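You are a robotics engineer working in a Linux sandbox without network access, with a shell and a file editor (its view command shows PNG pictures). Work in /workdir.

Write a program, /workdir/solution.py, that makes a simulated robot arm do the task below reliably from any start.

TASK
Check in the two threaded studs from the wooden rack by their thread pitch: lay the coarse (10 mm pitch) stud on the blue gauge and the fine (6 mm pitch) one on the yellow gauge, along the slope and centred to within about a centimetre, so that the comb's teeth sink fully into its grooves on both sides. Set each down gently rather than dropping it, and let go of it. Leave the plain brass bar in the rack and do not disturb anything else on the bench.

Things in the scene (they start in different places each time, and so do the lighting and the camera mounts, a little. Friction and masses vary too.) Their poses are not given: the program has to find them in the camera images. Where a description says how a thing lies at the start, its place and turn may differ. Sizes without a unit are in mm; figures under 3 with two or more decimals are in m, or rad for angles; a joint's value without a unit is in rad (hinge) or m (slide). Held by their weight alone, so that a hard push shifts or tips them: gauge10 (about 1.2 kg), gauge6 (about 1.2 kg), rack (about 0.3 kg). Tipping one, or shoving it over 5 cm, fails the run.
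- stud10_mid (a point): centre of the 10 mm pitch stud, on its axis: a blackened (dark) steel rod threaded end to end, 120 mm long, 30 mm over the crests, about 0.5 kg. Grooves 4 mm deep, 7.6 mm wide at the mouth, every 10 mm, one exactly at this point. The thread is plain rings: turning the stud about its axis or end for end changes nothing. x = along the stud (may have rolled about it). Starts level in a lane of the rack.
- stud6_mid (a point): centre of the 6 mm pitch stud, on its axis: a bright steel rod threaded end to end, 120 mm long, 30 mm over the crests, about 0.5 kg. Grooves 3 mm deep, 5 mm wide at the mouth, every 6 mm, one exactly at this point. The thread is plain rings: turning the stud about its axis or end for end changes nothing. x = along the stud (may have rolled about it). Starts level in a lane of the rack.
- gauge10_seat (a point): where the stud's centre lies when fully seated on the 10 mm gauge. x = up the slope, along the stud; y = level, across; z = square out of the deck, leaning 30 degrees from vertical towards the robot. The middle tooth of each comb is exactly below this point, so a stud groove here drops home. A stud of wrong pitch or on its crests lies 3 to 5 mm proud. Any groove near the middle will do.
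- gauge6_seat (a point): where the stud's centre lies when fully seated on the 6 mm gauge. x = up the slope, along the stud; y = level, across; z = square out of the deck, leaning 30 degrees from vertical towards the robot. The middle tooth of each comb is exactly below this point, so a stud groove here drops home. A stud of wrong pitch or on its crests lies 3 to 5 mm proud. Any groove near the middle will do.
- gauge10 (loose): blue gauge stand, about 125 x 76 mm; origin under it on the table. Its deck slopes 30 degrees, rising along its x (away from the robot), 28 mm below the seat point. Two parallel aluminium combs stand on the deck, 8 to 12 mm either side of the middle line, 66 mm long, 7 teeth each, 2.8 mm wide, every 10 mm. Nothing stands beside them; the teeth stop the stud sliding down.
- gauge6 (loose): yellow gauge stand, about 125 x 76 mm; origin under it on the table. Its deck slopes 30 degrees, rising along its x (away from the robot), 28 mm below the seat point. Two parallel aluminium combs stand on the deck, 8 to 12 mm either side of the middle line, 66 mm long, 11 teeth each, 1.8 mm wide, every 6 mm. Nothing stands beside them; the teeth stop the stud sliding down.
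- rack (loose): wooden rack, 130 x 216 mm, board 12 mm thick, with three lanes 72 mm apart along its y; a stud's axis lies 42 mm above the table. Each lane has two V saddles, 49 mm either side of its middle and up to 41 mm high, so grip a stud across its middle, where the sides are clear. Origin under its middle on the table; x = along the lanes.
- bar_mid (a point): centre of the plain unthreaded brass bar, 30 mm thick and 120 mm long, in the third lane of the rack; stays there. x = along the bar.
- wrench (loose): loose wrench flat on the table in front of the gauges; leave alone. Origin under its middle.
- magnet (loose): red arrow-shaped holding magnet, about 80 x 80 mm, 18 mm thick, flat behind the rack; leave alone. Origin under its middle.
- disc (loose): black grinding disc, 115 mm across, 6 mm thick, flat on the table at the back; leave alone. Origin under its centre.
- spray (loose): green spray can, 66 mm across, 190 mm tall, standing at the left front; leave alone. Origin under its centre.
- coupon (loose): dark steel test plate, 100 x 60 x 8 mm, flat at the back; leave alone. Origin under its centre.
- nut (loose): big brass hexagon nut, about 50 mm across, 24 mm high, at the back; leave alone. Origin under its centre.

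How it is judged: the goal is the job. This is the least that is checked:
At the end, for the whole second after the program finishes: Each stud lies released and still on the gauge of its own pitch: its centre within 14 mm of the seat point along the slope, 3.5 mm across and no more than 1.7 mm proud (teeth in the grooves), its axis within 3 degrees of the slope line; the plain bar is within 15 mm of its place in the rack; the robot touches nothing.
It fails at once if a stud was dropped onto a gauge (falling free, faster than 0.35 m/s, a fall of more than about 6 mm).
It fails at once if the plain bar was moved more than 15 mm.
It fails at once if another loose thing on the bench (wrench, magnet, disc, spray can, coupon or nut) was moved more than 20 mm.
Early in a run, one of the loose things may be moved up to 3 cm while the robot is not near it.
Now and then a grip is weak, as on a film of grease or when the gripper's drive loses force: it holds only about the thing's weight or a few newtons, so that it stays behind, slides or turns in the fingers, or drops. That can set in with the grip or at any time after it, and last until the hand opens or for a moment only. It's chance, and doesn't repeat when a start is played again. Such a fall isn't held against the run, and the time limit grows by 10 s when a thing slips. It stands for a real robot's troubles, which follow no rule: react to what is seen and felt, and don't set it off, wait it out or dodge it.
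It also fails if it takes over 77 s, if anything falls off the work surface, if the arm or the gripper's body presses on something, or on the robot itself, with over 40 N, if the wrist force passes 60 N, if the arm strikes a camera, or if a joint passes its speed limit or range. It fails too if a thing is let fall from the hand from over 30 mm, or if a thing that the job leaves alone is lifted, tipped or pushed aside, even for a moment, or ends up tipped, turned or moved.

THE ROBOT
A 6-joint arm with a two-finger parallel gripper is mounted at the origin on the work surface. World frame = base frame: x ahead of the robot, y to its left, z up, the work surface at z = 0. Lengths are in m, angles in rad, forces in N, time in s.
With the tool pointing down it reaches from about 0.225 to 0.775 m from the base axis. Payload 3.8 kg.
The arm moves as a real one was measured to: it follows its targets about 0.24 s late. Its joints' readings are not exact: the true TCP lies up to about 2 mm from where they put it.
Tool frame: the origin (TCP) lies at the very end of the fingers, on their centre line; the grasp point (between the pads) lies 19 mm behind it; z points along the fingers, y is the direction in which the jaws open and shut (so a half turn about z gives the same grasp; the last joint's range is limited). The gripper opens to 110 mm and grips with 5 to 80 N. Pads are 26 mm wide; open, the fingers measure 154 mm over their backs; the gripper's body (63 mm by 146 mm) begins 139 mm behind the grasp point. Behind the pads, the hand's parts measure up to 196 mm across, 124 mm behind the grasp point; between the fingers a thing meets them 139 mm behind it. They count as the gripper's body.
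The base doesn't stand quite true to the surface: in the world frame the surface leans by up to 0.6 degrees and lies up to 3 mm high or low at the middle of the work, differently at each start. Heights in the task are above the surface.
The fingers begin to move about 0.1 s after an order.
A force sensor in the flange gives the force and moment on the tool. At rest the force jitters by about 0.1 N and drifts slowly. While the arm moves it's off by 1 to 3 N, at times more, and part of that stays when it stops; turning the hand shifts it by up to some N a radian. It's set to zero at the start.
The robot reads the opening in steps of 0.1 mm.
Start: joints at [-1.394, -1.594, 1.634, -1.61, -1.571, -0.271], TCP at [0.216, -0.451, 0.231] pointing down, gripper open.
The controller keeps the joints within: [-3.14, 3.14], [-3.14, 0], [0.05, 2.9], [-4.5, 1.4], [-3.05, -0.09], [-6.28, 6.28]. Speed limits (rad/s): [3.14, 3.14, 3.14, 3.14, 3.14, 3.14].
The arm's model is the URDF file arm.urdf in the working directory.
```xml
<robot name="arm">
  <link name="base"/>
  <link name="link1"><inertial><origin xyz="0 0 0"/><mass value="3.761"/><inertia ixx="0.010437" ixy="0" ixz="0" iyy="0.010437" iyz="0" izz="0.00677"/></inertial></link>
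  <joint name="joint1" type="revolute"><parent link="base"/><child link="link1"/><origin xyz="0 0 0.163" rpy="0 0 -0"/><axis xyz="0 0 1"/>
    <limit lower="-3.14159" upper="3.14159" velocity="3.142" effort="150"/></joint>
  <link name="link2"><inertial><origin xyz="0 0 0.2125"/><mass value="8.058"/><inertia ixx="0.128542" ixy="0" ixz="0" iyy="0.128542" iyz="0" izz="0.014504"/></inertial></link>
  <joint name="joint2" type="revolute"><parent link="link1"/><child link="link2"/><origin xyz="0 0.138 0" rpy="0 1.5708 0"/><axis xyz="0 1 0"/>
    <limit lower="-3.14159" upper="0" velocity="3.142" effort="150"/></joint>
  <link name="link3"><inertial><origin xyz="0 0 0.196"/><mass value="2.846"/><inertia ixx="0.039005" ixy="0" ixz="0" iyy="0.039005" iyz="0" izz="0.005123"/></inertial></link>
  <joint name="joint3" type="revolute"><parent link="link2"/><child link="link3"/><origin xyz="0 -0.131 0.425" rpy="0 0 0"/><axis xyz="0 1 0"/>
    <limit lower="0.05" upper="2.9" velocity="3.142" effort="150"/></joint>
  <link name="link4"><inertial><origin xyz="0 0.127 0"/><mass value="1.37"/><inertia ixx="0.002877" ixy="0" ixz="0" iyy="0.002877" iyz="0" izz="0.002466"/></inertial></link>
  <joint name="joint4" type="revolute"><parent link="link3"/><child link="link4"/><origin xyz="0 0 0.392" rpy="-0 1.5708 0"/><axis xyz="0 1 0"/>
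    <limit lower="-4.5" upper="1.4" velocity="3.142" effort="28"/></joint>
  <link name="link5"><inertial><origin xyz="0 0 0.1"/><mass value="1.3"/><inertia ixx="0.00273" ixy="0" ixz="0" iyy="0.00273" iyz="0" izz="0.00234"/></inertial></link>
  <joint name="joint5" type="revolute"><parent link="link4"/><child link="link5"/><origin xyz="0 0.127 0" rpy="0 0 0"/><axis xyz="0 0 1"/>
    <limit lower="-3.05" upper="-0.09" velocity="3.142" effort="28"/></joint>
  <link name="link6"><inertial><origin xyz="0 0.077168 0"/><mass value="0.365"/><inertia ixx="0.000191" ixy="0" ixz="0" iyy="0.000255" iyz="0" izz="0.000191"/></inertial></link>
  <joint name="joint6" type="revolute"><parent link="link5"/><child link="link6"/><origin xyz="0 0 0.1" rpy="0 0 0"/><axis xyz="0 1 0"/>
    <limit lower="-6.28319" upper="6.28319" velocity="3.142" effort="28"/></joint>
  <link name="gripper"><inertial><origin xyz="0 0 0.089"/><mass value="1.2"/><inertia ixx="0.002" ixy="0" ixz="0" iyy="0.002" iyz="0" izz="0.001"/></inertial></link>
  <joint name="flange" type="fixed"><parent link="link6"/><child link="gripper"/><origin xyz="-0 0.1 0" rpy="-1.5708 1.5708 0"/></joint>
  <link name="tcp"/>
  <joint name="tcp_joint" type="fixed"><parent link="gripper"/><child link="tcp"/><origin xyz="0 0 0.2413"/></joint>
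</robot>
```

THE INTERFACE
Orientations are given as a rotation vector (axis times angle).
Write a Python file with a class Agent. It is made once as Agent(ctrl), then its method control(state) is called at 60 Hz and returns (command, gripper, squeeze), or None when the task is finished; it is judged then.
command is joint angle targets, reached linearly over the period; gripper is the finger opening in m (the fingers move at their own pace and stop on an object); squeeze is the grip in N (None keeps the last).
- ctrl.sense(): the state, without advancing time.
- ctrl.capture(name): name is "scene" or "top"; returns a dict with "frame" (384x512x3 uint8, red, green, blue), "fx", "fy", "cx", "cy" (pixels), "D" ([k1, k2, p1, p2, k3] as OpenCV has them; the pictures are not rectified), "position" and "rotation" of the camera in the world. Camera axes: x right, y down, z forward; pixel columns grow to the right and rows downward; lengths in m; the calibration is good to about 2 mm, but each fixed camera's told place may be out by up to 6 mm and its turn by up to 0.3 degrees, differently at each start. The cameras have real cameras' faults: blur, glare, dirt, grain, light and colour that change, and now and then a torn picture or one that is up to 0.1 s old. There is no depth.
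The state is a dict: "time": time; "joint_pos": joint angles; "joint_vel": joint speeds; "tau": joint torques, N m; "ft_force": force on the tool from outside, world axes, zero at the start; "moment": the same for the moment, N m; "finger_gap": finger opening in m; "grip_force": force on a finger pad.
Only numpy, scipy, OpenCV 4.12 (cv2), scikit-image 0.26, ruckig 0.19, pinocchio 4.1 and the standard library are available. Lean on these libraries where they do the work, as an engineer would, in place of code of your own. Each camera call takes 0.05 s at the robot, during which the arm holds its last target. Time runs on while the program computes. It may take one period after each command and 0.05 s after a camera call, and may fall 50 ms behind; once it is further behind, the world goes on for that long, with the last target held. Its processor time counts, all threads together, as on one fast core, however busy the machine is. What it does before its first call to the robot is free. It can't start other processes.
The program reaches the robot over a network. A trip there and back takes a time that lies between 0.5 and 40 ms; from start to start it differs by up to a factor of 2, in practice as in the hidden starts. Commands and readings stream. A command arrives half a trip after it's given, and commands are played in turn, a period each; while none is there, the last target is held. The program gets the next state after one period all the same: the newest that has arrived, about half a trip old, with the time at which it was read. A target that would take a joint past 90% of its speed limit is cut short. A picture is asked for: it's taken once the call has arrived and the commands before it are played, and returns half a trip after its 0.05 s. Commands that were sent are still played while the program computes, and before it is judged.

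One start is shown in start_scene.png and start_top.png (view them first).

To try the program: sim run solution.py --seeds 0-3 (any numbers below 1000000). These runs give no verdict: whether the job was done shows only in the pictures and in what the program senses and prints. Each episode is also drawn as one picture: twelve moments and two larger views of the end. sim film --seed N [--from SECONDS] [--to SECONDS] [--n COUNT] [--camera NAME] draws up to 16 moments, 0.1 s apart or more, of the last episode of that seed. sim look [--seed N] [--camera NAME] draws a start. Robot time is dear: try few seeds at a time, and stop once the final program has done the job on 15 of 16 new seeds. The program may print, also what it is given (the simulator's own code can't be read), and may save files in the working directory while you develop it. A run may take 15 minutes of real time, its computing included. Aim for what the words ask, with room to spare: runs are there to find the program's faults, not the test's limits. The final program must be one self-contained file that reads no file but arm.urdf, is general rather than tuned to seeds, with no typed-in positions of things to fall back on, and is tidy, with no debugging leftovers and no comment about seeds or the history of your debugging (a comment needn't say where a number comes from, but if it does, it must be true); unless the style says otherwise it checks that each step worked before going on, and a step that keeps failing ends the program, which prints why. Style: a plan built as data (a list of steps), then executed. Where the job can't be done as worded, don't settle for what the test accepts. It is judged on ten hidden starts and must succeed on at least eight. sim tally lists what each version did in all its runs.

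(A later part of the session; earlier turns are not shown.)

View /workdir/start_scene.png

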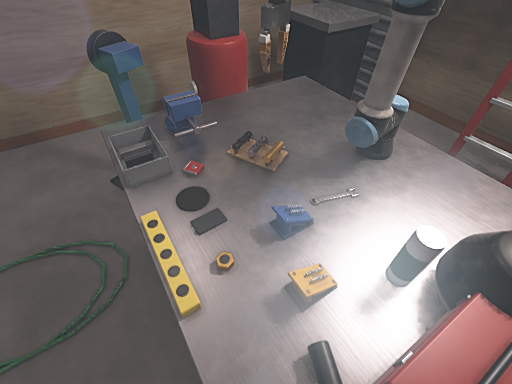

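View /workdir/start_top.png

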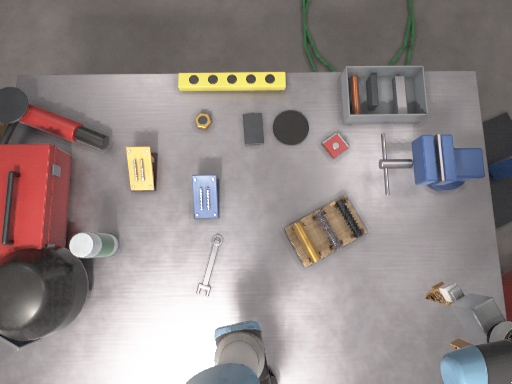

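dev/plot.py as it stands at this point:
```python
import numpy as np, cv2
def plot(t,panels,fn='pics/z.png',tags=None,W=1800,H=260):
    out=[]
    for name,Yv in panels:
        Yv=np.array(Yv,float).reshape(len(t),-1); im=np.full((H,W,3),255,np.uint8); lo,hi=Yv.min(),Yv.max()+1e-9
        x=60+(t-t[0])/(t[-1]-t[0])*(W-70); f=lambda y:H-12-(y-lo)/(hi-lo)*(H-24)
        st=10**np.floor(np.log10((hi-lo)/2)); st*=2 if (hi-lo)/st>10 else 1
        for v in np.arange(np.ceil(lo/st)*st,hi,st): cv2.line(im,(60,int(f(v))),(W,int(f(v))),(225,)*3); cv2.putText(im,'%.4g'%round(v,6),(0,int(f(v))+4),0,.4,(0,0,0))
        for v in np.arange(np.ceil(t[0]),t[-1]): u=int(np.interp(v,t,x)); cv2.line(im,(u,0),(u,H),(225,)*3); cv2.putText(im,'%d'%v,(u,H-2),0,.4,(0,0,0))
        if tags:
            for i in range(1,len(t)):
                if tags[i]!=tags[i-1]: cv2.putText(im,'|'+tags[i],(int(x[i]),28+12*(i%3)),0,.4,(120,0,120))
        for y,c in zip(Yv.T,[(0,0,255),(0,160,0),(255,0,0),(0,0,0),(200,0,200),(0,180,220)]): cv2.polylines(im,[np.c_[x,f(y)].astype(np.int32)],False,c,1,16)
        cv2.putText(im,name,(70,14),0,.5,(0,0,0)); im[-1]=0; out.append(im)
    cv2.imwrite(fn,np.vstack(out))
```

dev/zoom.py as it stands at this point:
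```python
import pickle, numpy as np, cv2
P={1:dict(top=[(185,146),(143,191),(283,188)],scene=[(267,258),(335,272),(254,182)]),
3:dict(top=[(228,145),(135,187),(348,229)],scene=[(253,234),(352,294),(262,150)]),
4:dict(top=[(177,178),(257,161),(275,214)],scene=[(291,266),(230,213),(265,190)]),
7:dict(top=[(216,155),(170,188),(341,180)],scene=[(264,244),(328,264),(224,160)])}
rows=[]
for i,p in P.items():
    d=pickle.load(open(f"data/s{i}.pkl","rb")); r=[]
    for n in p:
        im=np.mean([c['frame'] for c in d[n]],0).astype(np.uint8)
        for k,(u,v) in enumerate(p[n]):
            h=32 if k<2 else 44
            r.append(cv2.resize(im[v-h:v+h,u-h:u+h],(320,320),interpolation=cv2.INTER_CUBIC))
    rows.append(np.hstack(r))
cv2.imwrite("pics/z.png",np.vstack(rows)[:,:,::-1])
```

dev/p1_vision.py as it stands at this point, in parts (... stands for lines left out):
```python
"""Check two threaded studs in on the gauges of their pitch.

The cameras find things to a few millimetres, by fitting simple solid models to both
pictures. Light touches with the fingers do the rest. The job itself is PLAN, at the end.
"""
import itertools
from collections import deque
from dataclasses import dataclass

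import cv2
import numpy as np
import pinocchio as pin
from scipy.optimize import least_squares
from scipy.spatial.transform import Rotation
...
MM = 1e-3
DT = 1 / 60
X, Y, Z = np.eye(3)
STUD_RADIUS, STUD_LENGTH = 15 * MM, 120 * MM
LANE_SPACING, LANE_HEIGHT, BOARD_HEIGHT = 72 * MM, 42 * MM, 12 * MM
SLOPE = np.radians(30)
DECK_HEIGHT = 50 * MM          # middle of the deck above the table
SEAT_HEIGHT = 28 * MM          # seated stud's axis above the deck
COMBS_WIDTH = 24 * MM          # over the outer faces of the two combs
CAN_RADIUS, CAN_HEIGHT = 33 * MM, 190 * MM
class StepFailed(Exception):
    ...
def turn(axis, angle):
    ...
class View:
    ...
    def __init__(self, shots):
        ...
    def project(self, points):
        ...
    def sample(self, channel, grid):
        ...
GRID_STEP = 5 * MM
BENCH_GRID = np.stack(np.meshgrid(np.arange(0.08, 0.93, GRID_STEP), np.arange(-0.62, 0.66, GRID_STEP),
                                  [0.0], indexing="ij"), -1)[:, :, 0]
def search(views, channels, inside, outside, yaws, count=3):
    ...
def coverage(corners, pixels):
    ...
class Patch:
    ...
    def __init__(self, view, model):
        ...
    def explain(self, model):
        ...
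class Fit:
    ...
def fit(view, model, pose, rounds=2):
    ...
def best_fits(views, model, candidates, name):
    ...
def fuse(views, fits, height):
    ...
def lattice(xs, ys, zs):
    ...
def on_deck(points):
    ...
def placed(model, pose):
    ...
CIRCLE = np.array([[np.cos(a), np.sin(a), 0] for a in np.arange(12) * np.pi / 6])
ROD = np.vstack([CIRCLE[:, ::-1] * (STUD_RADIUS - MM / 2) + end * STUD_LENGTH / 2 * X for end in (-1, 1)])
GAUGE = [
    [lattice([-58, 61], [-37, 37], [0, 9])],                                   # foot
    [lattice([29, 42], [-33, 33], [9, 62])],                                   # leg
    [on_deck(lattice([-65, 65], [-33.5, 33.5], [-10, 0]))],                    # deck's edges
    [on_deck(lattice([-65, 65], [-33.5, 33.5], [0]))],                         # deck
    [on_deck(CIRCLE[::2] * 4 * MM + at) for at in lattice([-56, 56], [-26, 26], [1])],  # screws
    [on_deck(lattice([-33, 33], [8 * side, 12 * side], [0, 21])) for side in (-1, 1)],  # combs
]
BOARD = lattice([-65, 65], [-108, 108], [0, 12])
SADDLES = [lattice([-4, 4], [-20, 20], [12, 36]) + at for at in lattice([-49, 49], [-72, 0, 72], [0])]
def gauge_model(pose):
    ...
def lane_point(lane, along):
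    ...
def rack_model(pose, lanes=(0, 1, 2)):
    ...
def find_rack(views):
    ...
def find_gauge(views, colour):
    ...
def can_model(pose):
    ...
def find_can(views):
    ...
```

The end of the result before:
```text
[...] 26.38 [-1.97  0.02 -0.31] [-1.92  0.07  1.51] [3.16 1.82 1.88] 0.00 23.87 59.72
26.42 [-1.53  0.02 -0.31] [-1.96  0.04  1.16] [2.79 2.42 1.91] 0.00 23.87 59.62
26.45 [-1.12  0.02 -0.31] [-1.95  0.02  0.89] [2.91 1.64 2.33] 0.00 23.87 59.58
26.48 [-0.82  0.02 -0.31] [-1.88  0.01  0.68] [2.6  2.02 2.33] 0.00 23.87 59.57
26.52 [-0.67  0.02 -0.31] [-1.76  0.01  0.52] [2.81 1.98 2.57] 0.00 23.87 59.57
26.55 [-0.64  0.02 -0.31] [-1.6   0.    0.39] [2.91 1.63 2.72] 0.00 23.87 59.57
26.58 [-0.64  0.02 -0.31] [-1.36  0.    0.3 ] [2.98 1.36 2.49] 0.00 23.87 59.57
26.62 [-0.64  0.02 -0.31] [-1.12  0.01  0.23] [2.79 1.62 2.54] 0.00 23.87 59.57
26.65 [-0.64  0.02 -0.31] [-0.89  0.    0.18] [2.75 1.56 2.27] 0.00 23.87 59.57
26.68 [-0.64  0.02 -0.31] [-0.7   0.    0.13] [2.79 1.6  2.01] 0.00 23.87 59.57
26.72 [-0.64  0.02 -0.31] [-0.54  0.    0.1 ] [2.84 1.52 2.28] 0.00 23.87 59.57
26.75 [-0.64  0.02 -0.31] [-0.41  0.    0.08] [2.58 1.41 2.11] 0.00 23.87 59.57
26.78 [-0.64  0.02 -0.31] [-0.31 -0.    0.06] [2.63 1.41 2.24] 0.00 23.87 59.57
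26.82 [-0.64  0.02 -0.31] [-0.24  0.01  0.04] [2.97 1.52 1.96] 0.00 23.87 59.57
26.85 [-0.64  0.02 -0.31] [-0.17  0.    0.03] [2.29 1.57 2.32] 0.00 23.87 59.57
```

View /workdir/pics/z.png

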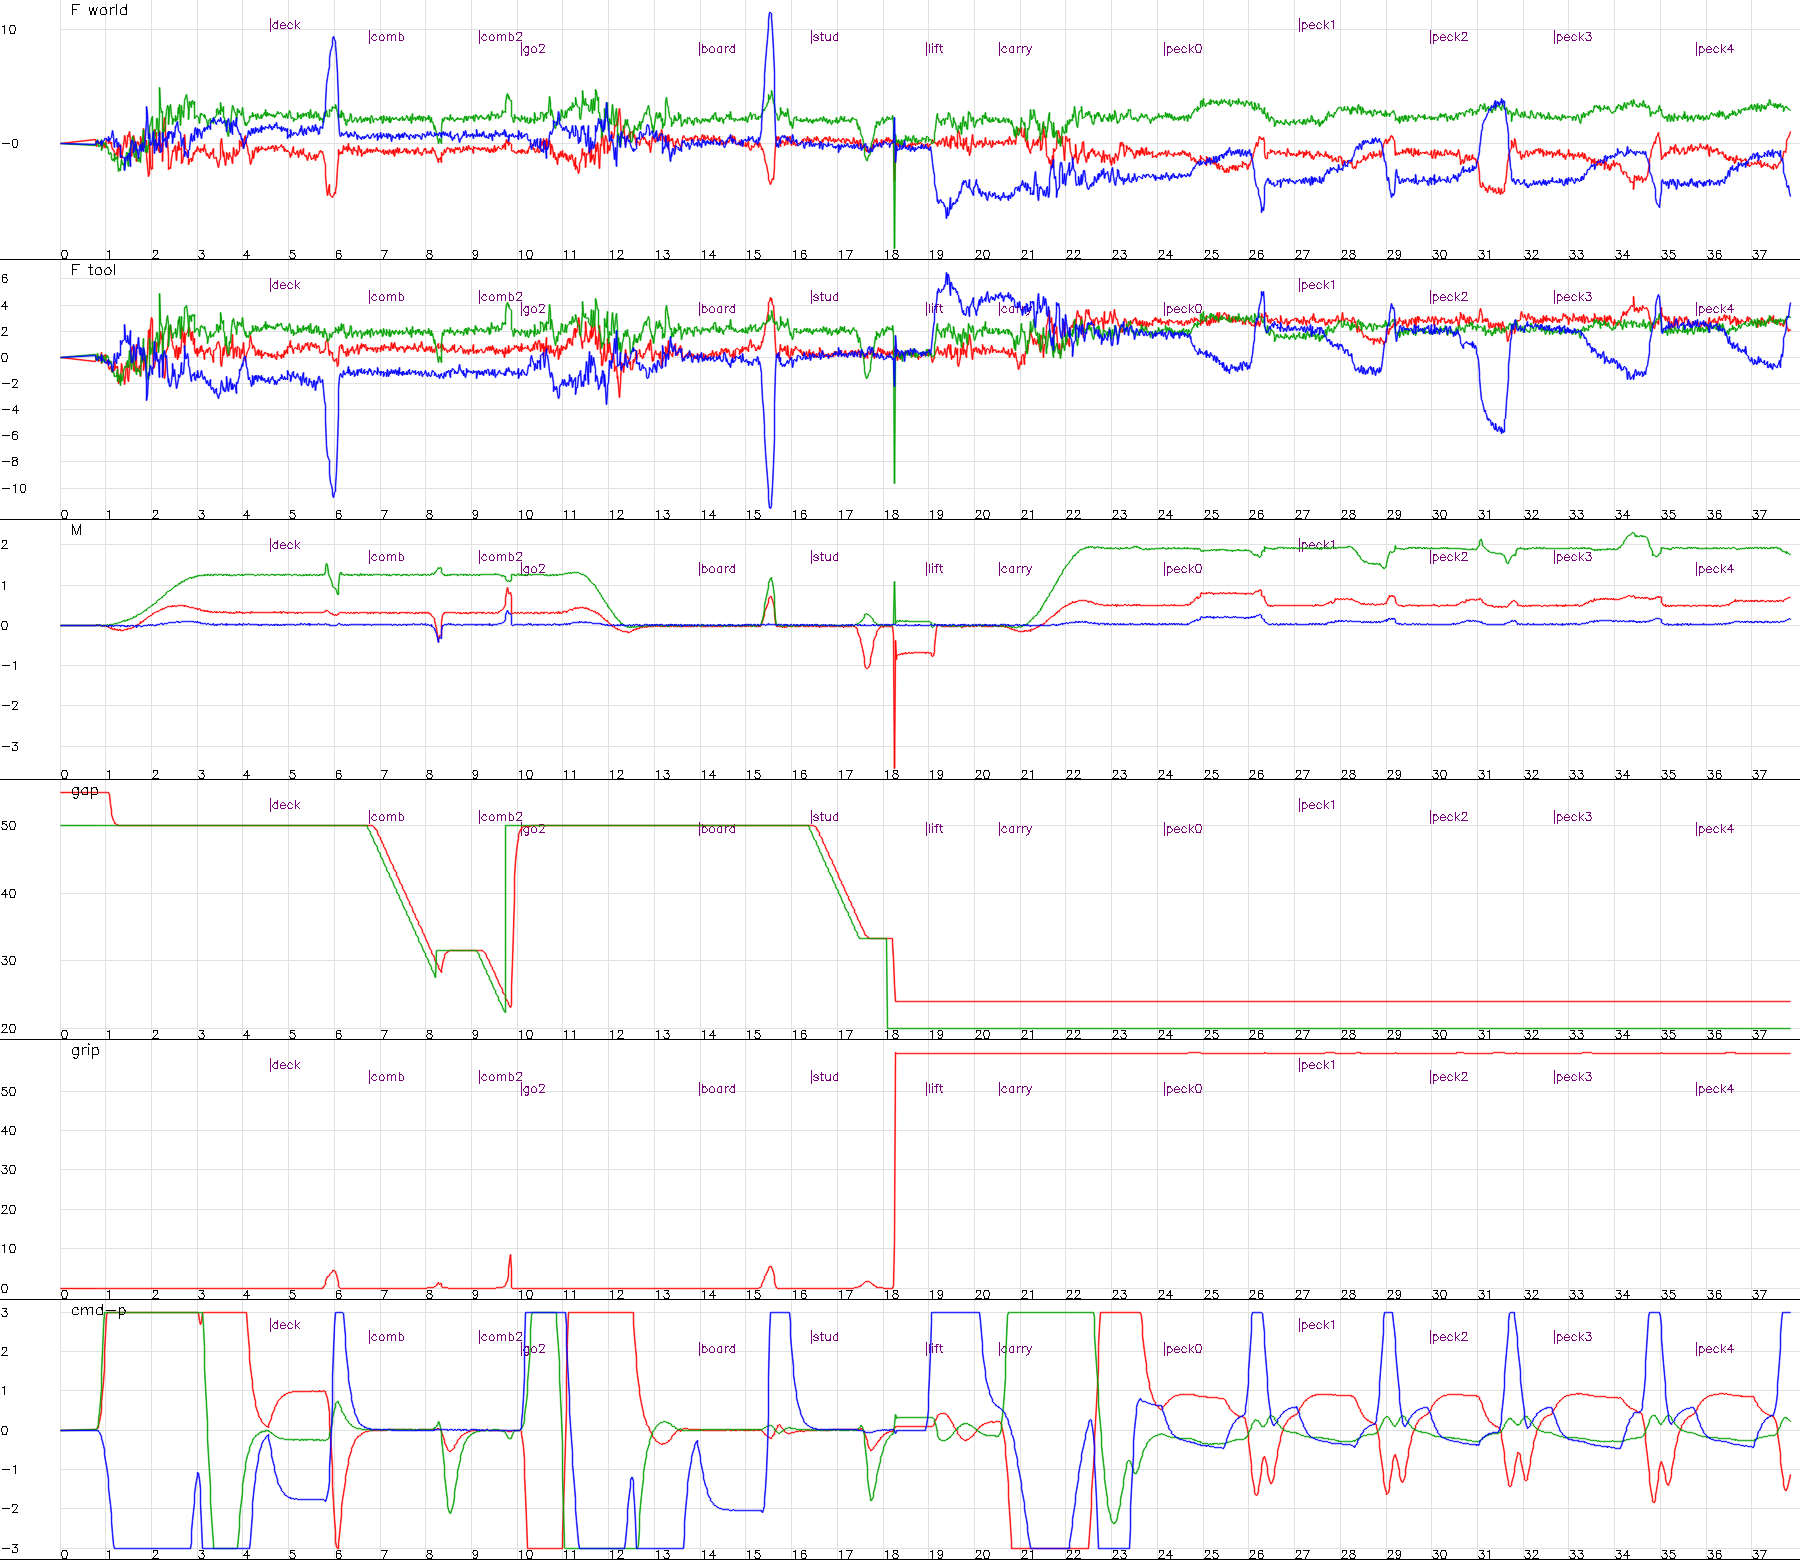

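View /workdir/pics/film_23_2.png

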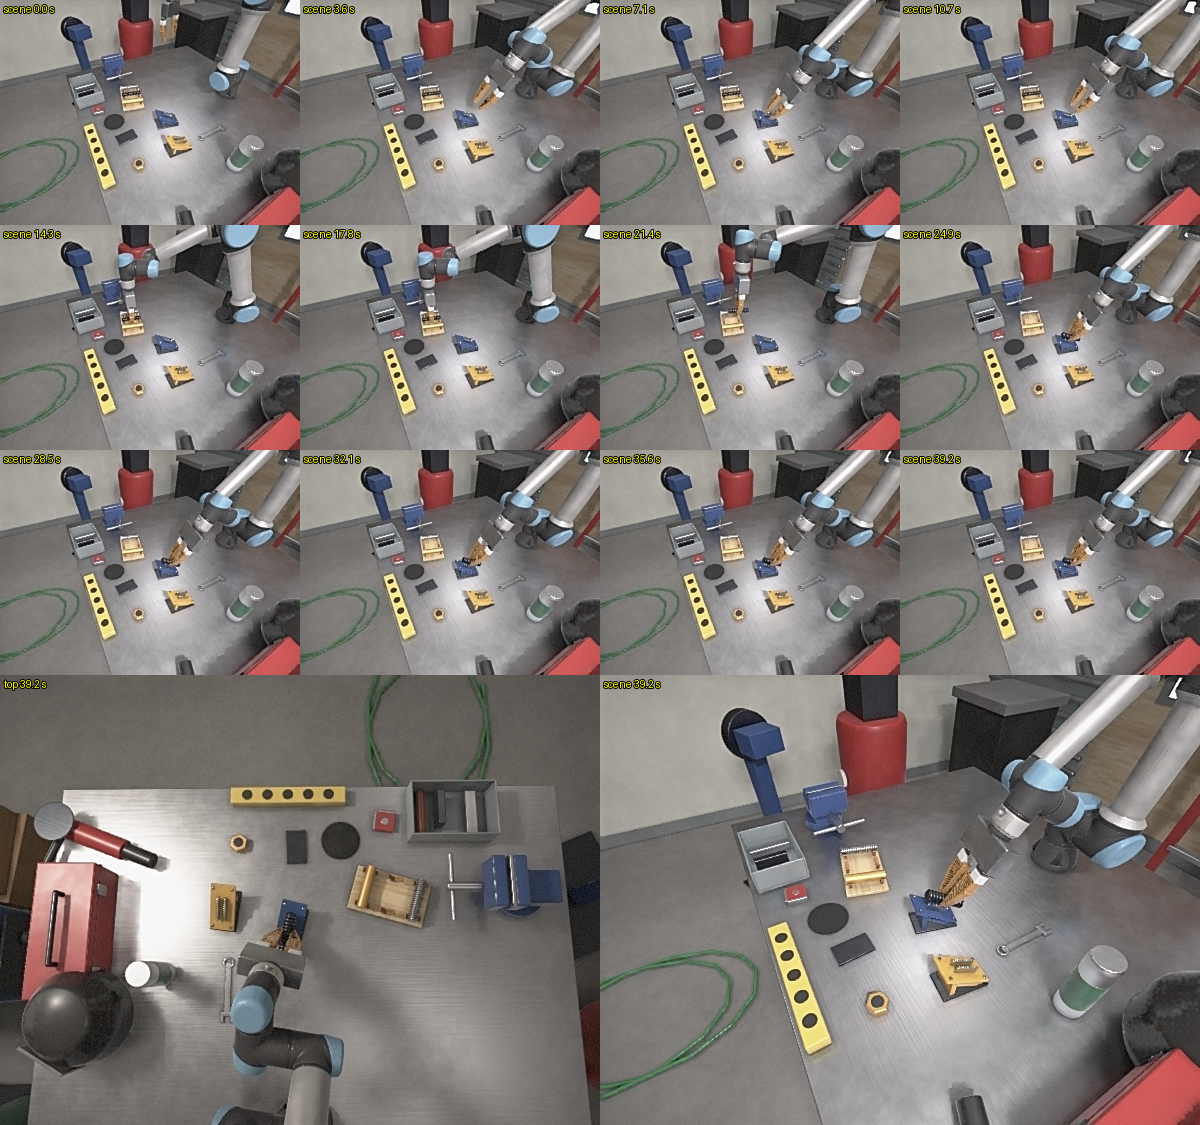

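```bash
cd /workdir; cat > dev/a2.py <<'E'
import pickle,numpy as np
from scipy.signal import lfilter
from scipy.optimize import least_squares
L=pickle.load(open('data/e1.log','rb')); g=lambda k:np.array([l[k] for l in L])
q,m=g('q')[:780],g('joint_pos')[:780]; n=np.arange(len(q))
for j in range(6):
    def f(p):
        y=q[:,j]-q[0,j]
        for T in p[:2]: a=T/(T+1/60); y=lfilter([1-a],[1,-a],y)
        return np.interp(n-p[2]*60,n,y)+q[0,j]-m[:,j]
    r=least_squares(f,[.13,.08,.03]); print(j,r.x.round(3),abs(r.fun).max())
np.set_printoptions(precision=2,suppress=True,linewidth=200)
for a,b in((5.68,5.9),(8.1,8.4),(17.25,17.5),(18.1,18.3)):
  print()
  for l in L:
    if a<l['time']<b: print('%.2f'%l['time'],l['p']*1e3,l['ft_force']@l['R'],l['moment']@l['R']/.235,'%.2f %.2f'%(l['finger_gap']*1e3,l['grip_force']))
E
python3 dev/a2.py
```

```text
0 [0.11  0.064 0.082] 0.00022265828888567984
1 [0.111 0.061 0.084] 0.0005737671877112938
2 [0.113 0.06  0.082] 0.0003540568680220346
3 [0.113 0.065 0.078] 0.000991189860995334
4 [0.116 0.059 0.08 ] 0.000604435935805725
5 [0.113 0.064 0.079] 0.00010563421204456969

5.68 [517.96  42.15  52.88] [ 0.45  1.75 -1.55] [-0.09  5.49 -0.07] 50.05 0.00
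5.70 [518.03  42.13  52.77] [ 0.27  2.02 -1.89] [-0.01  5.53 -0.07] 50.05 0.00
5.72 [518.09  42.11  52.65] [ 0.42  1.88 -1.85] [-0.09  5.53 -0.09] 50.05 0.00
5.73 [518.16  42.09  52.54] [ 0.39  1.95 -1.81] [-0.05  5.54 -0.1 ] 50.05 0.00
5.75 [518.22  42.07  52.42] [ 0.42  1.6  -1.72] [-0.06  5.5  -0.12] 50.05 0.00
5.77 [518.28  42.07  52.3 ] [ 0.34  1.56 -2.43] [-0.05  5.56 -0.1 ] 50.05 0.22
5.78 [518.36  42.05  52.2 ] [ 0.61  2.2  -3.33] [-0.15  5.61 -0.07] 50.05 0.55
5.80 [518.44  42.03  52.11] [ 0.63  1.8  -3.68] [-0.16  5.85 -0.18] 50.05 0.96
5.82 [518.51  42.02  52.01] [ 1.11  1.88 -4.74] [-0.07  6.32 -0.14] 50.05 1.60
5.83 [518.59  42.01  51.92] [ 1.27  1.8  -6.74] [ 0.04  6.77 -0.14] 50.05 2.36
5.85 [518.67  41.99  51.84] [ 1.44  1.2  -7.51] [ 0.    6.58 -0.06] 50.05 2.86
5.87 [518.77  41.98  51.79] [ 0.7   1.27 -7.73] [-0.05  5.65 -0.03] 50.05 2.95
5.88 [518.9   41.95  51.75] [ 0.12  1.43 -7.85] [-0.08  5.36 -0.07] 50.05 3.14

8.12 [516.16  42.62  56.25] [ 0.86  2.03 -1.3 ] [ 0.25  5.49 -0.2 ] 31.46 0.09
8.13 [516.16  42.61  56.25] [ 0.76  1.7  -1.26] [ 0.36  5.55 -0.05] 31.24 0.12
8.15 [516.16  42.6   56.25] [ 0.36  1.82 -1.04] [ 0.46  5.51 -0.11] 30.91 0.16
8.17 [516.16  42.6   56.25] [ 0.58  1.43 -1.07] [ 0.58  5.43 -0.05] 30.69 0.20
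8.18 [516.16  42.58  56.25] [ 0.54  1.05 -1.13] [ 0.72  5.52 -0.09] 30.47 0.27
8.20 [516.16  42.57  56.25] [ 0.39  1.37 -1.35] [ 0.9   5.53 -0.16] 30.25 0.37
8.22 [516.15  42.55  56.24] [ 0.74  0.91 -1.23] [ 1.41  5.5  -0.09] 29.92 0.50
8.23 [516.14  42.53  56.25] [ 0.74  0.69 -1.48] [ 1.97  5.54 -0.11] 29.70 0.74
8.25 [516.14  42.48  56.24] [ 0.89  0.08 -1.44] [ 2.8   5.51 -0.08] 29.48 1.04
8.27 [516.13  42.42  56.24] [ 1.04 -0.36 -1.41] [ 3.68  5.55 -0.06] 29.26 1.27
8.28 [516.12  42.37  56.24] [ 0.68 -0.28 -1.3 ] [ 3.25  5.58 -0.1 ] 28.93 1.14
8.30 [516.11  42.36  56.24] [ 0.74  0.09 -1.59] [ 2.81  5.58 -0.15] 28.71 1.02
8.32 [516.11  42.36  56.23] [ 0.74 -0.03 -1.32] [ 2.84  5.64 -0.12] 28.49 1.03
8.33 [516.11  42.37  56.24] [ 1.1  -0.37 -1.25] [ 2.91  5.58 -0.09] 28.27 1.08
8.35 [516.11  42.36  56.23] [ 0.47  1.03 -1.42] [ 1.21  5.48 -0.03] 28.71 0.34
8.37 [516.13  42.43  56.24] [ 0.95  1.9  -1.49] [ 0.32  5.61 -0.17] 29.48 0.14
8.38 [516.15  42.49  56.24] [ 0.74  1.64 -1.62] [ 0.12  5.49 -0.09] 30.14 0.08

17.27 [ 611.15 -240.9    25.41] [0.28 1.92 0.37] [ 0.13 -0.    0.02] 38.94 0.00
17.28 [ 611.15 -240.91   25.41] [0.46 1.75 0.16] [ 0.09 -0.04 -0.06] 38.72 0.00
17.30 [ 611.15 -240.91   25.41] [0.55 2.08 0.2 ] [ 0.15 -0.03 -0.04] 38.50 0.00
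17.32 [ 611.15 -240.91   25.41] [0.41 1.97 0.28] [ 0.04 -0.07 -0.05] 38.17 0.00
17.33 [ 611.15 -240.9    25.41] [0.56 2.17 0.42] [ 0.04  0.01 -0.12] 37.95 0.00
17.35 [ 611.15 -240.9    25.41] [0.08 2.27 0.08] [ 0.07 -0.08 -0.02] 37.73 0.00
17.37 [ 611.15 -240.9    25.41] [0.32 2.09 0.05] [ 0.1  -0.02 -0.02] 37.51 0.00
17.38 [ 611.15 -240.91   25.41] [0.46 2.06 0.42] [ 0.06 -0.06 -0.01] 37.18 0.01
17.40 [ 611.15 -240.9    25.41] [0.57 2.02 0.35] [ 0.2   0.01 -0.05] 36.96 0.04
17.42 [ 611.15 -240.9    25.41] [0.29 2.07 0.12] [ 0.27 -0.01 -0.1 ] 36.74 0.08
17.43 [ 611.15 -240.92   25.41] [0.39 1.54 0.07] [ 0.46 -0.04 -0.01] 36.41 0.14
17.45 [ 611.15 -240.93   25.41] [0.24 1.72 0.3 ] [ 0.66  0.01 -0.03] 36.19 0.21
17.47 [ 611.14 -240.95   25.41] [0.58 1.11 0.42] [ 0.92 -0.07 -0.02] 35.97 0.29
17.48 [ 611.14 -240.97   25.41] [0.24 1.52 0.47] [ 1.16 -0.04 -0.08] 35.75 0.38

18.12 [ 610.49 -243.31   25.41] [ 0.07  2.17 -0.01] [ 0.13 -0.06 -0.1 ] 33.22 0.00
18.13 [ 610.48 -243.34   25.4 ] [0.42 2.29 0.06] [ 0.08 -0.06 -0.03] 33.22 0.00
18.15 [ 610.47 -243.36   25.41] [0.48 2.12 0.33] [ 0.13 -0.05 -0.08] 33.22 0.00
18.17 [ 610.46 -243.38   25.4 ] [ 0.24  2.14 -0.01] [ 0.1  -0.09 -0.02] 33.22 0.00
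18.18 [ 610.46 -243.39   25.41] [0.33 2.18 0.04] [ 0.08 -0.02 -0.06] 33.22 0.00
18.20 [ 610.45 -243.41   25.41] [ 0.54  2.09 -0.19] [ 0.11 -0.06 -0.05] 33.22 0.00
18.22 [ 610.45 -243.42   25.4 ] [ 0.4   2.43 -0.19] [ 0.1  -0.04 -0.08] 32.67 0.00
18.23 [ 610.45 -243.43   25.4 ] [ 0.13  1.74 -0.1 ] [ 1.12 -0.08 -0.07] 30.25 0.62
18.25 [ 610.39 -243.65   25.43] [ 0.64 -9.68 -2.26] [15.79  0.47 -0.06] 26.51 11.79
18.27 [ 610.35 -243.9    25.48] [0.91 0.56 1.64] [ 1.58 -0.27 -0.06] 23.98 59.98
18.28 [ 610.35 -243.83   25.44] [-0.    0.1   0.64] [ 3.58 -0.67 -0.01] 23.87 59.66
```

```bash
cd /workdir; cat > dev/p2_lost.py <<'E'


def find_stray_stud(views, earlier, emptied):
    raise StepFailed("todo")
E
cat > dev/p3_hand.py <<'E'


# ---------------------------------------------------------------- the arm and its hand

PAD_HALF_WIDTH = 13 * MM
GRIP_DEPTH = 19 * MM           # the fingers reach this far past the stud's axis
OPEN = 48 * MM                 # passes round a stud and between its neighbours
SQUEEZE = 25.0                 # much more sinks the soft pads in until they rub the combs
LEAD = 0.12                    # targets are led by this much, to undo part of the arm's lag
LEVER = 0.33                   # moment felt for each newton across the fingertips


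def tool_offset(skew):
    """The TCP in the toe frame, for a hand that leans by `skew` towards that frame's x.

    The toe frame has x along the held stud and z away from what it lies on. Its origin is
    under the stud's middle, level with the lowest corner of the fingers.
    """
    rise = PAD_HALF_WIDTH * np.sin(skew)
    return pin.SE3(turn(Y, skew + np.pi), np.array([-(GRIP_DEPTH - rise) * np.tan(skew), 0, rise]))


def skew_to_clear(can, deck, axes):
    """How much more upright than square to the deck the hand must be to miss the spray can."""
    outline = np.vstack([lattice([-20, 20], range(-75, 76, 15), range(-110, 1, 10)),
                         lattice([-32, 32], range(-98, 99, 14), range(-260, -119, 5))])
    for skew in np.radians([0, 6, 12, 18]):
        tcp = pin.SE3(axes, deck) * tool_offset(skew)
        points = outline @ tcp.rotation.T + tcp.translation
        low = points[points[:, 2] < CAN_HEIGHT + 10 * MM, :2]
        if np.linalg.norm(low - can, axis=1).min() > CAN_RADIUS + 35 * MM:
            break
    return skew


class Hand:
    """Moves the toe frame and feels. Motions are generators that yield once a period."""

    def __init__(self, state):
        self.model = pin.buildModelFromUrdf("arm.urdf")
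        self.data = self.model.createData()
        self.tcp = self.model.getFrameId("tcp")
        self.joints = np.array(state["joint_pos"], float)
        self.opening, self.squeeze = OPEN, SQUEEZE
        self.forces = deque(maxlen=10)
        self.lean(0.0)
        self.read(state)

    def toe(self, joints):
        pin.framesForwardKinematics(self.model, self.data, joints)
        return self.data.oMf[self.tcp] * self.tool.inverse()

    def lean(self, skew):
        """Take up the toe frame for this skew; the next move turns the hand to suit."""
        self.tool = tool_offset(skew)
        toe = self.toe(self.joints)
        self.target, self.axes = toe.translation.copy(), toe.rotation.copy()

    def read(self, state):
        toe = self.toe(np.array(state["joint_pos"], float))
        self.position = toe.translation.copy()
        self.gap, self.pad_force = state["finger_gap"], state["grip_force"]
        # Across the fingers, the moment gives the force far more cleanly than the force reading.
        along = toe.rotation @ self.tool.rotation[:, 2]
        self.forces.append(along * (along @ state["ft_force"]) + np.cross(state["moment"], along) / LEVER)

    def force(self, samples=2):
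        return np.mean(list(self.forces)[-samples:], 0)

    def holds_stud(self):
        return self.opening < STUD_RADIUS and 22 * MM < self.gap < 33 * MM

    def command(self):
        goal = pin.SE3(self.axes, self.target) * self.tool
        joints = self.joints
        for _ in range(2):
            jacobian = pin.computeFrameJacobian(self.model, self.data, joints, self.tcp)
            error = pin.log6((self.toe(joints) * self.tool).actInv(goal)).vector
            joints = joints + np.linalg.solve(jacobian, error)
        if (np.abs(joints - self.joints).max() > 2.6 * DT or (joints < self.model.lowerPositionLimit + 0.1).any()
                or (joints > self.model.upperPositionLimit - 0.1).any()):
            toe = self.toe(self.joints)
            self.target, self.axes = toe.translation.copy(), toe.rotation.copy()
            raise StepFailed("the move is beyond the arm's reach")
        step, self.joints = joints - self.joints, joints
        return joints + step * LEAD / DT, self.opening, self.squeeze

    @staticmethod
    def wait(seconds):
        for _ in range(round(seconds / DT)):
            yield

    def move(self, *waypoints, speed=0.7, acceleration=1.6, watch=None):
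        """Pass smoothly through the waypoints, each (position, axes), calling `watch` on the way."""
        legs, position, axes = [], self.target, self.axes
        end = previous = 0.0
        for to_position, to_axes in waypoints:
            shift, spin = to_position - position, pin.log3(to_axes @ axes.T)
            length, angle = np.linalg.norm(shift), np.linalg.norm(spin)
            duration = max(0.25, 1.875 * length / speed, np.sqrt(5.8 * length / acceleration),
                           1.875 * angle / 1.3, np.sqrt(5.8 * angle / 3.0))
            begin = end - 0.35 * min(duration, previous)
            legs.append((begin, duration, shift, spin))
            position, axes, end, previous = to_position, to_axes, begin + duration, duration
        start = self.target, self.axes
        for now in np.arange(DT, end + DT, DT):
            self.target, self.axes = start
            for begin, duration, shift, spin in legs:
                u = min(max((now - begin) / duration, 0.0), 1.0)
                done = u ** 3 * (10 - 15 * u + 6 * u * u)
                self.target, self.axes = self.target + done * shift, pin.exp3(done * spin) @ self.axes
            yield
            if watch:
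                watch()

    def shift(self, offset, **options):
        yield from self.move((self.target + offset, self.axes), **options)

    def bump_watch(self, limit=12.0):
        rest = self.force(10)

        def watch():
            if np.linalg.norm(self.force(3) - rest) > limit:
                raise StepFailed("the hand met something on its way")
        return watch

    def touch_down(self, expected, margin, name):
        """Touch a surface within `margin` of `expected` with the fingertips; return where it is."""
        up = self.axes[:, 2]
        yield from self.move((expected + margin * up, self.axes), acceleration=0.9, watch=self.bump_watch())
        yield from self.wait(0.15)
        rest = self.force(6)
        while self.pad_force < 0.3 and (self.force() - rest) @ up < 4.0:
            if (expected - self.position) @ up > margin:
                raise StepFailed(f"the fingers found no {name}")
            self.target = self.target - 10 * MM * DT * up
            yield
        self.target = self.position
        return self.position

    def centre_on(self, width, name):
        """Close until one finger touches a thing of known width; return the shift to its middle."""
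        across = self.axes[:, 1]
        yield from self.wait(0.25)
        rest = self.force(5)
        while abs(push := (self.force(1) - rest) @ across) < 0.35 or self.pad_force < 0.05:
            if self.pad_force > 2.0 and abs(self.gap - width) < 3 * MM:    # both fingers at once
                break
            if self.opening < width - 8 * MM:
                raise StepFailed(f"the fingers found no {name} between them")
            self.opening -= 18 * MM * DT
            yield
        self.opening = self.gap + 2 * MM
        return np.sign(push) * max(self.gap - width, 0) / 2 * across

    def set_fingers(self, opening, seconds):
        for self.opening in np.linspace(self.gap, opening, round(seconds / DT)):
            yield
E
cat > dev/p4_job.py <<'E'


# ---------------------------------------------------------------- the job

@dataclass
class Lying:
    """Where a stud lies."""
    middle: np.ndarray
    axes: np.ndarray       # x along the stud, z away from what it lies on
    floor: float           # how far under its axis the fingers meet a surface; 0 if not known


@dataclass
class Stud:
    """A stud, its gauge, and what has been learnt of the two."""
    pitch: float
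    gauge_colour: str
    lane: int = None
    lying: Lying = None
    gauge_fits: list = None
    seen_deck: np.ndarray = None       # middle of the deck, by the cameras
    felt_offset: np.ndarray = None     # from there to where the fingers found it
    deck_axes: np.ndarray = None
    skew: float = None
    depth: float = GRIP_DEPTH          # from the held stud's axis to the toe
    seated: bool = False

    def over_deck(self, height, along=0.0):
        return self.seen_deck + self.felt_offset + self.deck_axes @ [along, 0, height]


class Job:
    """The actions that the plan is made of. Each checks its result and raises StepFailed."""

    def __init__(self, ctrl, hand):
        self.ctrl, self.hand = ctrl, hand
        self.home = hand.target, hand.axes
        self.studs = {"coarse": Stud(10 * MM, "blue"), "fine": Stud(6 * MM, "yellow")}
        self.sideways_error = np.zeros(3)      # of the cameras, as last felt
        self.rack_fits = None
        self.earlier_views = []

    def look(self, frames=3):
        return [View([self.ctrl.capture(name) for _ in range(frames)]) for name in ("top", "scene")]

    def overhead(self, point):
        """The point above `point` at which the hand and its load clear the gauges."""
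        height = 0.16 if any(s.seated for s in self.studs.values()) else 0.125
        return np.r_[point[:2], max(height, point[2])]

    def travel(self, point, axes, **options):
        hand = self.hand
        waypoints = [(self.overhead(hand.target), hand.axes), (self.overhead(point), axes)]
        if np.allclose(waypoints[0][0], hand.target):
            del waypoints[0]
        options.setdefault("watch", hand.bump_watch(22.0))
        yield from hand.move(*waypoints, **options)
        yield from hand.wait(0.1)

    def survey(self, _=None):
        """From the home pose: find the rack, which rod is which, the gauges and the can."""
        views = self.look(4)
        self.earlier_views = [views]
        self.rack_fits = find_rack(views)
        self.studs["coarse"].lane, self.studs["fine"].lane = tell_lanes(self.rack_fits)
        can = find_can(views)
        for stud in self.studs.values():
            stud.lying = self.in_lane(views, stud)
            self.sight_gauge(views, stud)
            stud.skew = skew_to_clear(can, stud.seen_deck, stud.deck_axes)
        yield from self.hand.wait(0.1)

    def in_lane(self, views, stud):
        middle, yaw = fuse(views, self.rack_fits, LANE_HEIGHT)
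        along = np.mean([f.pose[3 + stud.lane] for f in self.rack_fits])
        middle += turn(Z, yaw) @ lane_point(stud.lane, along) - LANE_HEIGHT * Z
        return Lying(middle, turn(Z, yaw), LANE_HEIGHT - BOARD_HEIGHT)

    @staticmethod
    def sight_gauge(views, stud):
        stud.gauge_fits = find_gauge(views, stud.gauge_colour)
        stud.seen_deck, yaw = fuse(views, stud.gauge_fits, DECK_HEIGHT)
        stud.deck_axes = turn(Z, yaw) @ turn(Y, -SLOPE)

    def feel_gauge(self, stud):
        """Touch the deck for its height and a comb's side for the middle line."""
        hand, (_, across, up) = self.hand, stud.deck_axes.T
        expected = stud.seen_deck + across * (across @ self.sideways_error)
        hand.lean(stud.skew)
        hand.opening = OPEN
        yield from self.travel(expected, stud.deck_axes)
        check_unmoved(self.look(), gauge_model, stud.gauge_fits, "gauge")
        deck = yield from hand.touch_down(expected, 9 * MM, "deck")
        yield from hand.shift(7 * MM * up)
        deck = deck + (yield from hand.centre_on(COMBS_WIDTH + MM, "combs"))
        hand.opening = OPEN
        yield from hand.wait(0.15)
        offset = deck - stud.seen_deck
        if abs(offset @ up) > 8 * MM or abs((deck - expected) @ across) > 10.5 * MM:
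            raise StepFailed("the gauge is not where the cameras put it")
        stud.felt_offset, self.sideways_error = offset, across * (across @ offset)

    def pick(self, stud):
        """Grip the stud across its middle, at a felt depth, and lift it clear."""
        hand, lying = self.hand, stud.lying
        if hand.holds_stud():
            return
        _, across, up = lying.axes.T
        middle = lying.middle + across * (across @ self.sideways_error)
        hand.lean(stud.skew)
        hand.opening = OPEN
        yield from self.travel(middle, lying.axes)
        views = self.look()
        check_unmoved(views, rack_model, self.rack_fits, "rack")
        self.earlier_views[1:] = [views]
        yield from hand.touch_down(middle - lying.floor * up, 8 * MM, "surface beside the stud")
        stud.depth = min(GRIP_DEPTH, lying.floor - 2 * MM)
        yield from hand.shift((lying.floor - stud.depth) * up)
        yield from hand.shift((yield from hand.centre_on(2 * STUD_RADIUS, "stud")))
        yield from hand.set_fingers(22 * MM, 0.3)
        hand.opening = 0.0
        yield from hand.wait(0.3)
        if not hand.holds_stud():
            raise StepFailed("the fingers did not close on the stud")

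    def load_watch(self, limit):
        bump = self.hand.bump_watch(limit)

        def watch():
            if not self.hand.holds_stud():
                raise StepFailed("the stud slipped from the fingers")
            bump()
        return watch

    def carry(self, stud):
        yield from self.travel(stud.over_deck(35 * MM), stud.deck_axes, speed=0.5, acceleration=0.9,
                               watch=self.load_watch(25.0))
        check_unmoved(self.look(), gauge_model, stud.gauge_fits, "gauge")

    def seat(self, stud):
        """Lower the stud onto the combs, and ease it down the slope until the teeth stop it."""
        hand, axes = self.hand, stud.deck_axes
        home_height = SEAT_HEIGHT - stud.depth
        start = 0.35 * stud.pitch
        watch = self.load_watch(15.0)
        yield from hand.move((stud.over_deck(home_height + 24 * MM, start), axes), acceleration=0.7, watch=watch)
        yield from hand.wait(0.35)
        rest = hand.force(10)

        def press(load, slide, descent=5 * MM):
            """One period of pressing with `load`, pushing down the slope with `slide`, giving way sideways."""
            force = (hand.force(3) - rest) @ axes
            velocity = (force - [slide, 0, load]) * np.array([1.2, 0.6, 1.2]) * MM
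            if force[2] < 0.8:
                velocity[2] = -descent
            hand.target = hand.target + axes @ np.clip(velocity, [-3.5 * MM, -2 * MM, -descent], 3 * MM) * DT
            watch()
            return force, (hand.position - stud.over_deck(home_height)) @ axes

        def press_until(done, load, slide, seconds):
            for _ in range(round(seconds / DT)):
                proud = (hand.target - stud.over_deck(home_height)) @ axes[:, 2]
                force, place = press(load, slide, 20 * MM if proud > 7 * MM and not slide else 5 * MM)
                if place[2] < -4 * MM:
                    raise StepFailed("the stud did not meet the combs")
                if done(force, place):
                    return place
                yield
            raise StepFailed("the stud would not settle in the combs")

        yield from press_until(lambda f, p: f[2] > 1.8, 2.5, 0.0, 5)
        yield from press_until(lambda f, p: f[0] > 2.6, 2.0, 4.0, 6)
        yield from press_until(lambda f, p: f[2] > 4.0 and f[0] < 1.5, 4.6, 1.0, 3)

    def release(self, stud):
        hand = self.hand
        yield from hand.set_fingers(34 * MM, 0.5)
        hand.opening = OPEN
        yield from hand.wait(0.25)
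        if hand.gap < 36 * MM:
            raise StepFailed("the fingers did not open")

    def inspect(self, stud):
        """Touch the top of the released stud with closed fingers: it must not lie proud."""
        hand = self.hand
        top = stud.over_deck(SEAT_HEIGHT + STUD_RADIUS)
        up = stud.deck_axes[:, 2]
        yield from hand.move((top + 12 * MM * up, stud.deck_axes))
        hand.opening = 3 * MM
        yield from hand.wait(0.35)
        touched = yield from hand.touch_down(top, 7 * MM, "stud on the gauge")
        yield from hand.shift(8 * MM * up)
        proud = (touched - top) @ up
        print(f"{stud.gauge_colour} gauge: the stud's top is felt {proud / MM:+.1f} mm from fully seated")
        if abs(proud) > 1.5 * MM:
            raise StepFailed("the stud is not seated")
        stud.seated = True

    def go_home(self, _=None):
        self.hand.lean(0.0)
        yield from self.travel(*self.home)

    def recover(self, stud):
        raise StepFailed("todo")
        yield


@dataclass(frozen=True)
class Step:
    action: str            # a method of Job
    stud: str = None
    resume: str = None     # after a failure: the action to go back to, if not this one
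    tries: int = 3


PLAN = [
    Step("survey"),
    *(step for stud in ("coarse", "fine") for step in (
        Step("feel_gauge", stud),
        Step("pick", stud),
        Step("carry", stud, resume="pick"),
        Step("seat", stud, resume="pick"),
        Step("release", stud, resume="pick"),
        Step("inspect", stud, resume="pick"),
    )),
    Step("go_home"),
]


def execute(plan, job):
    failures, index = Counter(), 0
    while index < len(plan):
        step = plan[index]
        stud = job.studs.get(step.stud)
        try:
            yield from getattr(job, step.action)(stud)
            index += 1
        except StepFailed as failure:
            print(f"{step.action} {step.stud or ''} failed: {failure}")
            return


class Agent:
    def __init__(self, ctrl):
        self.hand = Hand(ctrl.sense())
        self.run = execute(PLAN, Job(ctrl, self.hand))

    def control(self, state):
        self.hand.read(state)
        try:
            next(self.run)
            while True:
                try:
                    return self.hand.command()
                except StepFailed as failure:
                    self.run.throw(failure)
        except StopIteration:
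            return None
E
sed -i 's/from collections import deque/from collections import Counter, deque/' dev/p1_vision.py
cat >> dev/p1_vision.py <<'E'


def tell_lanes(rack_fits):
    """The lanes of the dark (coarse) and the bright (fine) stud; the brass bar is the yellow rod."""
    rods = sum(f.colours[2:5] / f.colours[0, 2] for f in rack_fits)
    *steel, brass = np.argsort(rods[:, 0])
    dark, bright = sorted(steel, key=lambda lane: rods[lane, 2])
    if rods[steel, 0].max() > 0.5 * rods[brass, 0] or rods[dark, 2] > 0.9 * rods[bright, 2]:
        raise StepFailed("the rods in the rack cannot be told apart")
    return dark, bright


def check_unmoved(views, model, fits, name):
    """With the hand overhead: the side camera must still show the thing where it was."""
    before, now = fits[-1], fit(views[-1], model, fits[-1].pose, 1)
    change = now.pose - before.pose
    if np.hypot(*change[:2]) > 2.5 * MM or abs(change[2]) > np.radians(2) or now.misfit > before.misfit + 0.3:
        raise StepFailed(f"the {name} has moved")
E
cat > dev/logger.py <<'E'


import pickle as _pk
np.set_printoptions(precision=2,suppress=True,linewidth=200)
_S=dict(tag='',t=0,log=[],key=None,views=[])
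def _wrap(name):
    f=getattr(Job,name)
    def g(self,stud=None):
        _S['tag']=name; _S['job']=self
        try: yield from f(self,stud)
        finally:
            x=''
            try:
                if name=='feel_gauge': x=f"off {stud.felt_offset@stud.deck_axes*1e3} skew {np.degrees(stud.skew):.0f}"
                if name=='pick': x=f"off {(self.hand.position-stud.lying.middle)@stud.lying.axes*1e3+[0,0,stud.depth*1e3]} gap {self.hand.gap*1e3:.1f} {self.hand.pad_force:.1f}"
                if name=='seat': x=f"at {(self.hand.position-stud.over_deck(SEAT_HEIGHT-stud.depth))@stud.deck_axes*1e3}"
                if name=='recover': x=f"{stud.lying.middle*1e3} {stud.lying.axes[:,0]} {stud.lying.floor}"
            except Exception: pass
            if x: print(f"[{_S['t']:.1f}] {name} {x}")
    setattr(Job,name,g)
for _n in {s.action for s in PLAN}|{'recover'}: _wrap(_n)
_cu=check_unmoved; _U=[]
def check_unmoved(views,model,fits,name):
    n=fit(views[-1],model,fits[-1].pose,1); d=n.pose-fits[-1].pose
    _U.append(f"{name[0]} {np.hypot(*d[:2])*1e3:.1f}/{np.degrees(d[2]):.1f}/{n.misfit-fits[-1].misfit:.2f}"); _cu(views,model,fits,name)
class _C:
    def __init__(s,c): s.c=c
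    def sense(s): return s.c.sense()
    def capture(s,n):
        r=s.c.capture(n); _S['views'].append((_S['t'],_S['tag'],n,r)); _S['key']=_S['key'] or '%05d'%(r['position'][0]*1e5); return r
_A=Agent
class Agent(_A):
    def __init__(s,c): super().__init__(_C(c))
    def control(s,st):
        _S['t']=st['time']; r=super().control(st); h=s.hand
        _S['log'].append(dict(st,tag=_S['tag'],cmd=h.target,R=h.axes,p=h.position,g=h.opening,F=h.force(1)))
        if r is None:
            print('log',_S['key'],*_U); _pk.dump((_S['log'],_S['views']),open(f"/workdir/data/L{_S['key']}.log",'wb'))
        return r
E
cat > dev/mk.sh <<'E'
cd /workdir; cat dev/p1_vision.py dev/p2_lost.py dev/p3_hand.py dev/p4_job.py > solution.py; cat solution.py dev/logger.py > dev/x.py
E
cat > dev/a3.py <<'E'
import pickle,sys; sys.path.insert(0,'dev')
from plot import *
L=pickle.load(open(f'data/L{sys.argv[1]}.log','rb'))[0]
if len(sys.argv)>2: L=[l for l in L if float(sys.argv[2])<l['time']<float(sys.argv[3])]; segs=[L]
else:
    segs=[]
    for a,b in zip(L,L[1:]):
        if b['tag']=='seat' and a['tag']!='seat': segs.append([])
        if b['tag'] in('seat','release'): segs[-1].append(b)
    segs=[s[55:] for s in segs]
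I=[]
for S in segs:
    g=lambda k:np.array([l[k] for l in S]); R=S[-1]['R']; t=g('time'); P=(g('p')-S[-1]['p'])@R*1e3
    plot(t,[('F',(g('F')-g('F')[:10].mean(0))@R),('p',P.clip(-12,12) if len(sys.argv)==2 else g('p')*1e3),('gap,grip',np.c_[g('finger_gap')*1e3,g('grip_force')])],tags=list(g('tag')),W=1800//len(segs),H=300); I.append(cv2.imread('pics/z.png'))
cv2.imwrite('pics/z.png',np.hstack(I))
E
sh dev/mk.sh; sim run dev/x.py --seeds 2-3
```

```text
seed 2: ran (14.59 s, 0.62 s of it while the program computed)
  peaks (forces smoothed over 0.04 s; joint_speed as a share of its limit): {'wrist_N': 4.92, 'joint_speed': 0.58}
  printed:
    [6.6] feel_gauge off [ 0.01 -2.79  2.19] skew 0
    [12.9] pick off [ 0.17 -3.46 -1.01] gap 24.1 16.1
    carry coarse failed: the stud slipped from the fingers
    log 39255 g 0.1/-0.2/0.03 r 0.4/-0.0/0.11
seed 3: ran (20.12 s, 0.68 s of it while the program computed)
  peaks (forces smoothed over 0.04 s; joint_speed as a share of its limit): {'wrist_N': 6.43, 'joint_speed': 0.7}
  printed:
    [7.7] feel_gauge off [0.   0.81 1.53] skew 6
    [15.1] pick off [ 0.04 -0.51 -3.37] gap 25.7 25.4
    carry coarse failed: the gauge has moved
    log 41189 g 0.1/-0.1/0.04 r 0.1/-0.1/-0.00 g 5.8/3.2/0.19
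seed 2 drawn, picture: /workdir/pics/film_25_2.png
seed 3 drawn, picture: /workdir/pics/film_25_3.png
2 run
```

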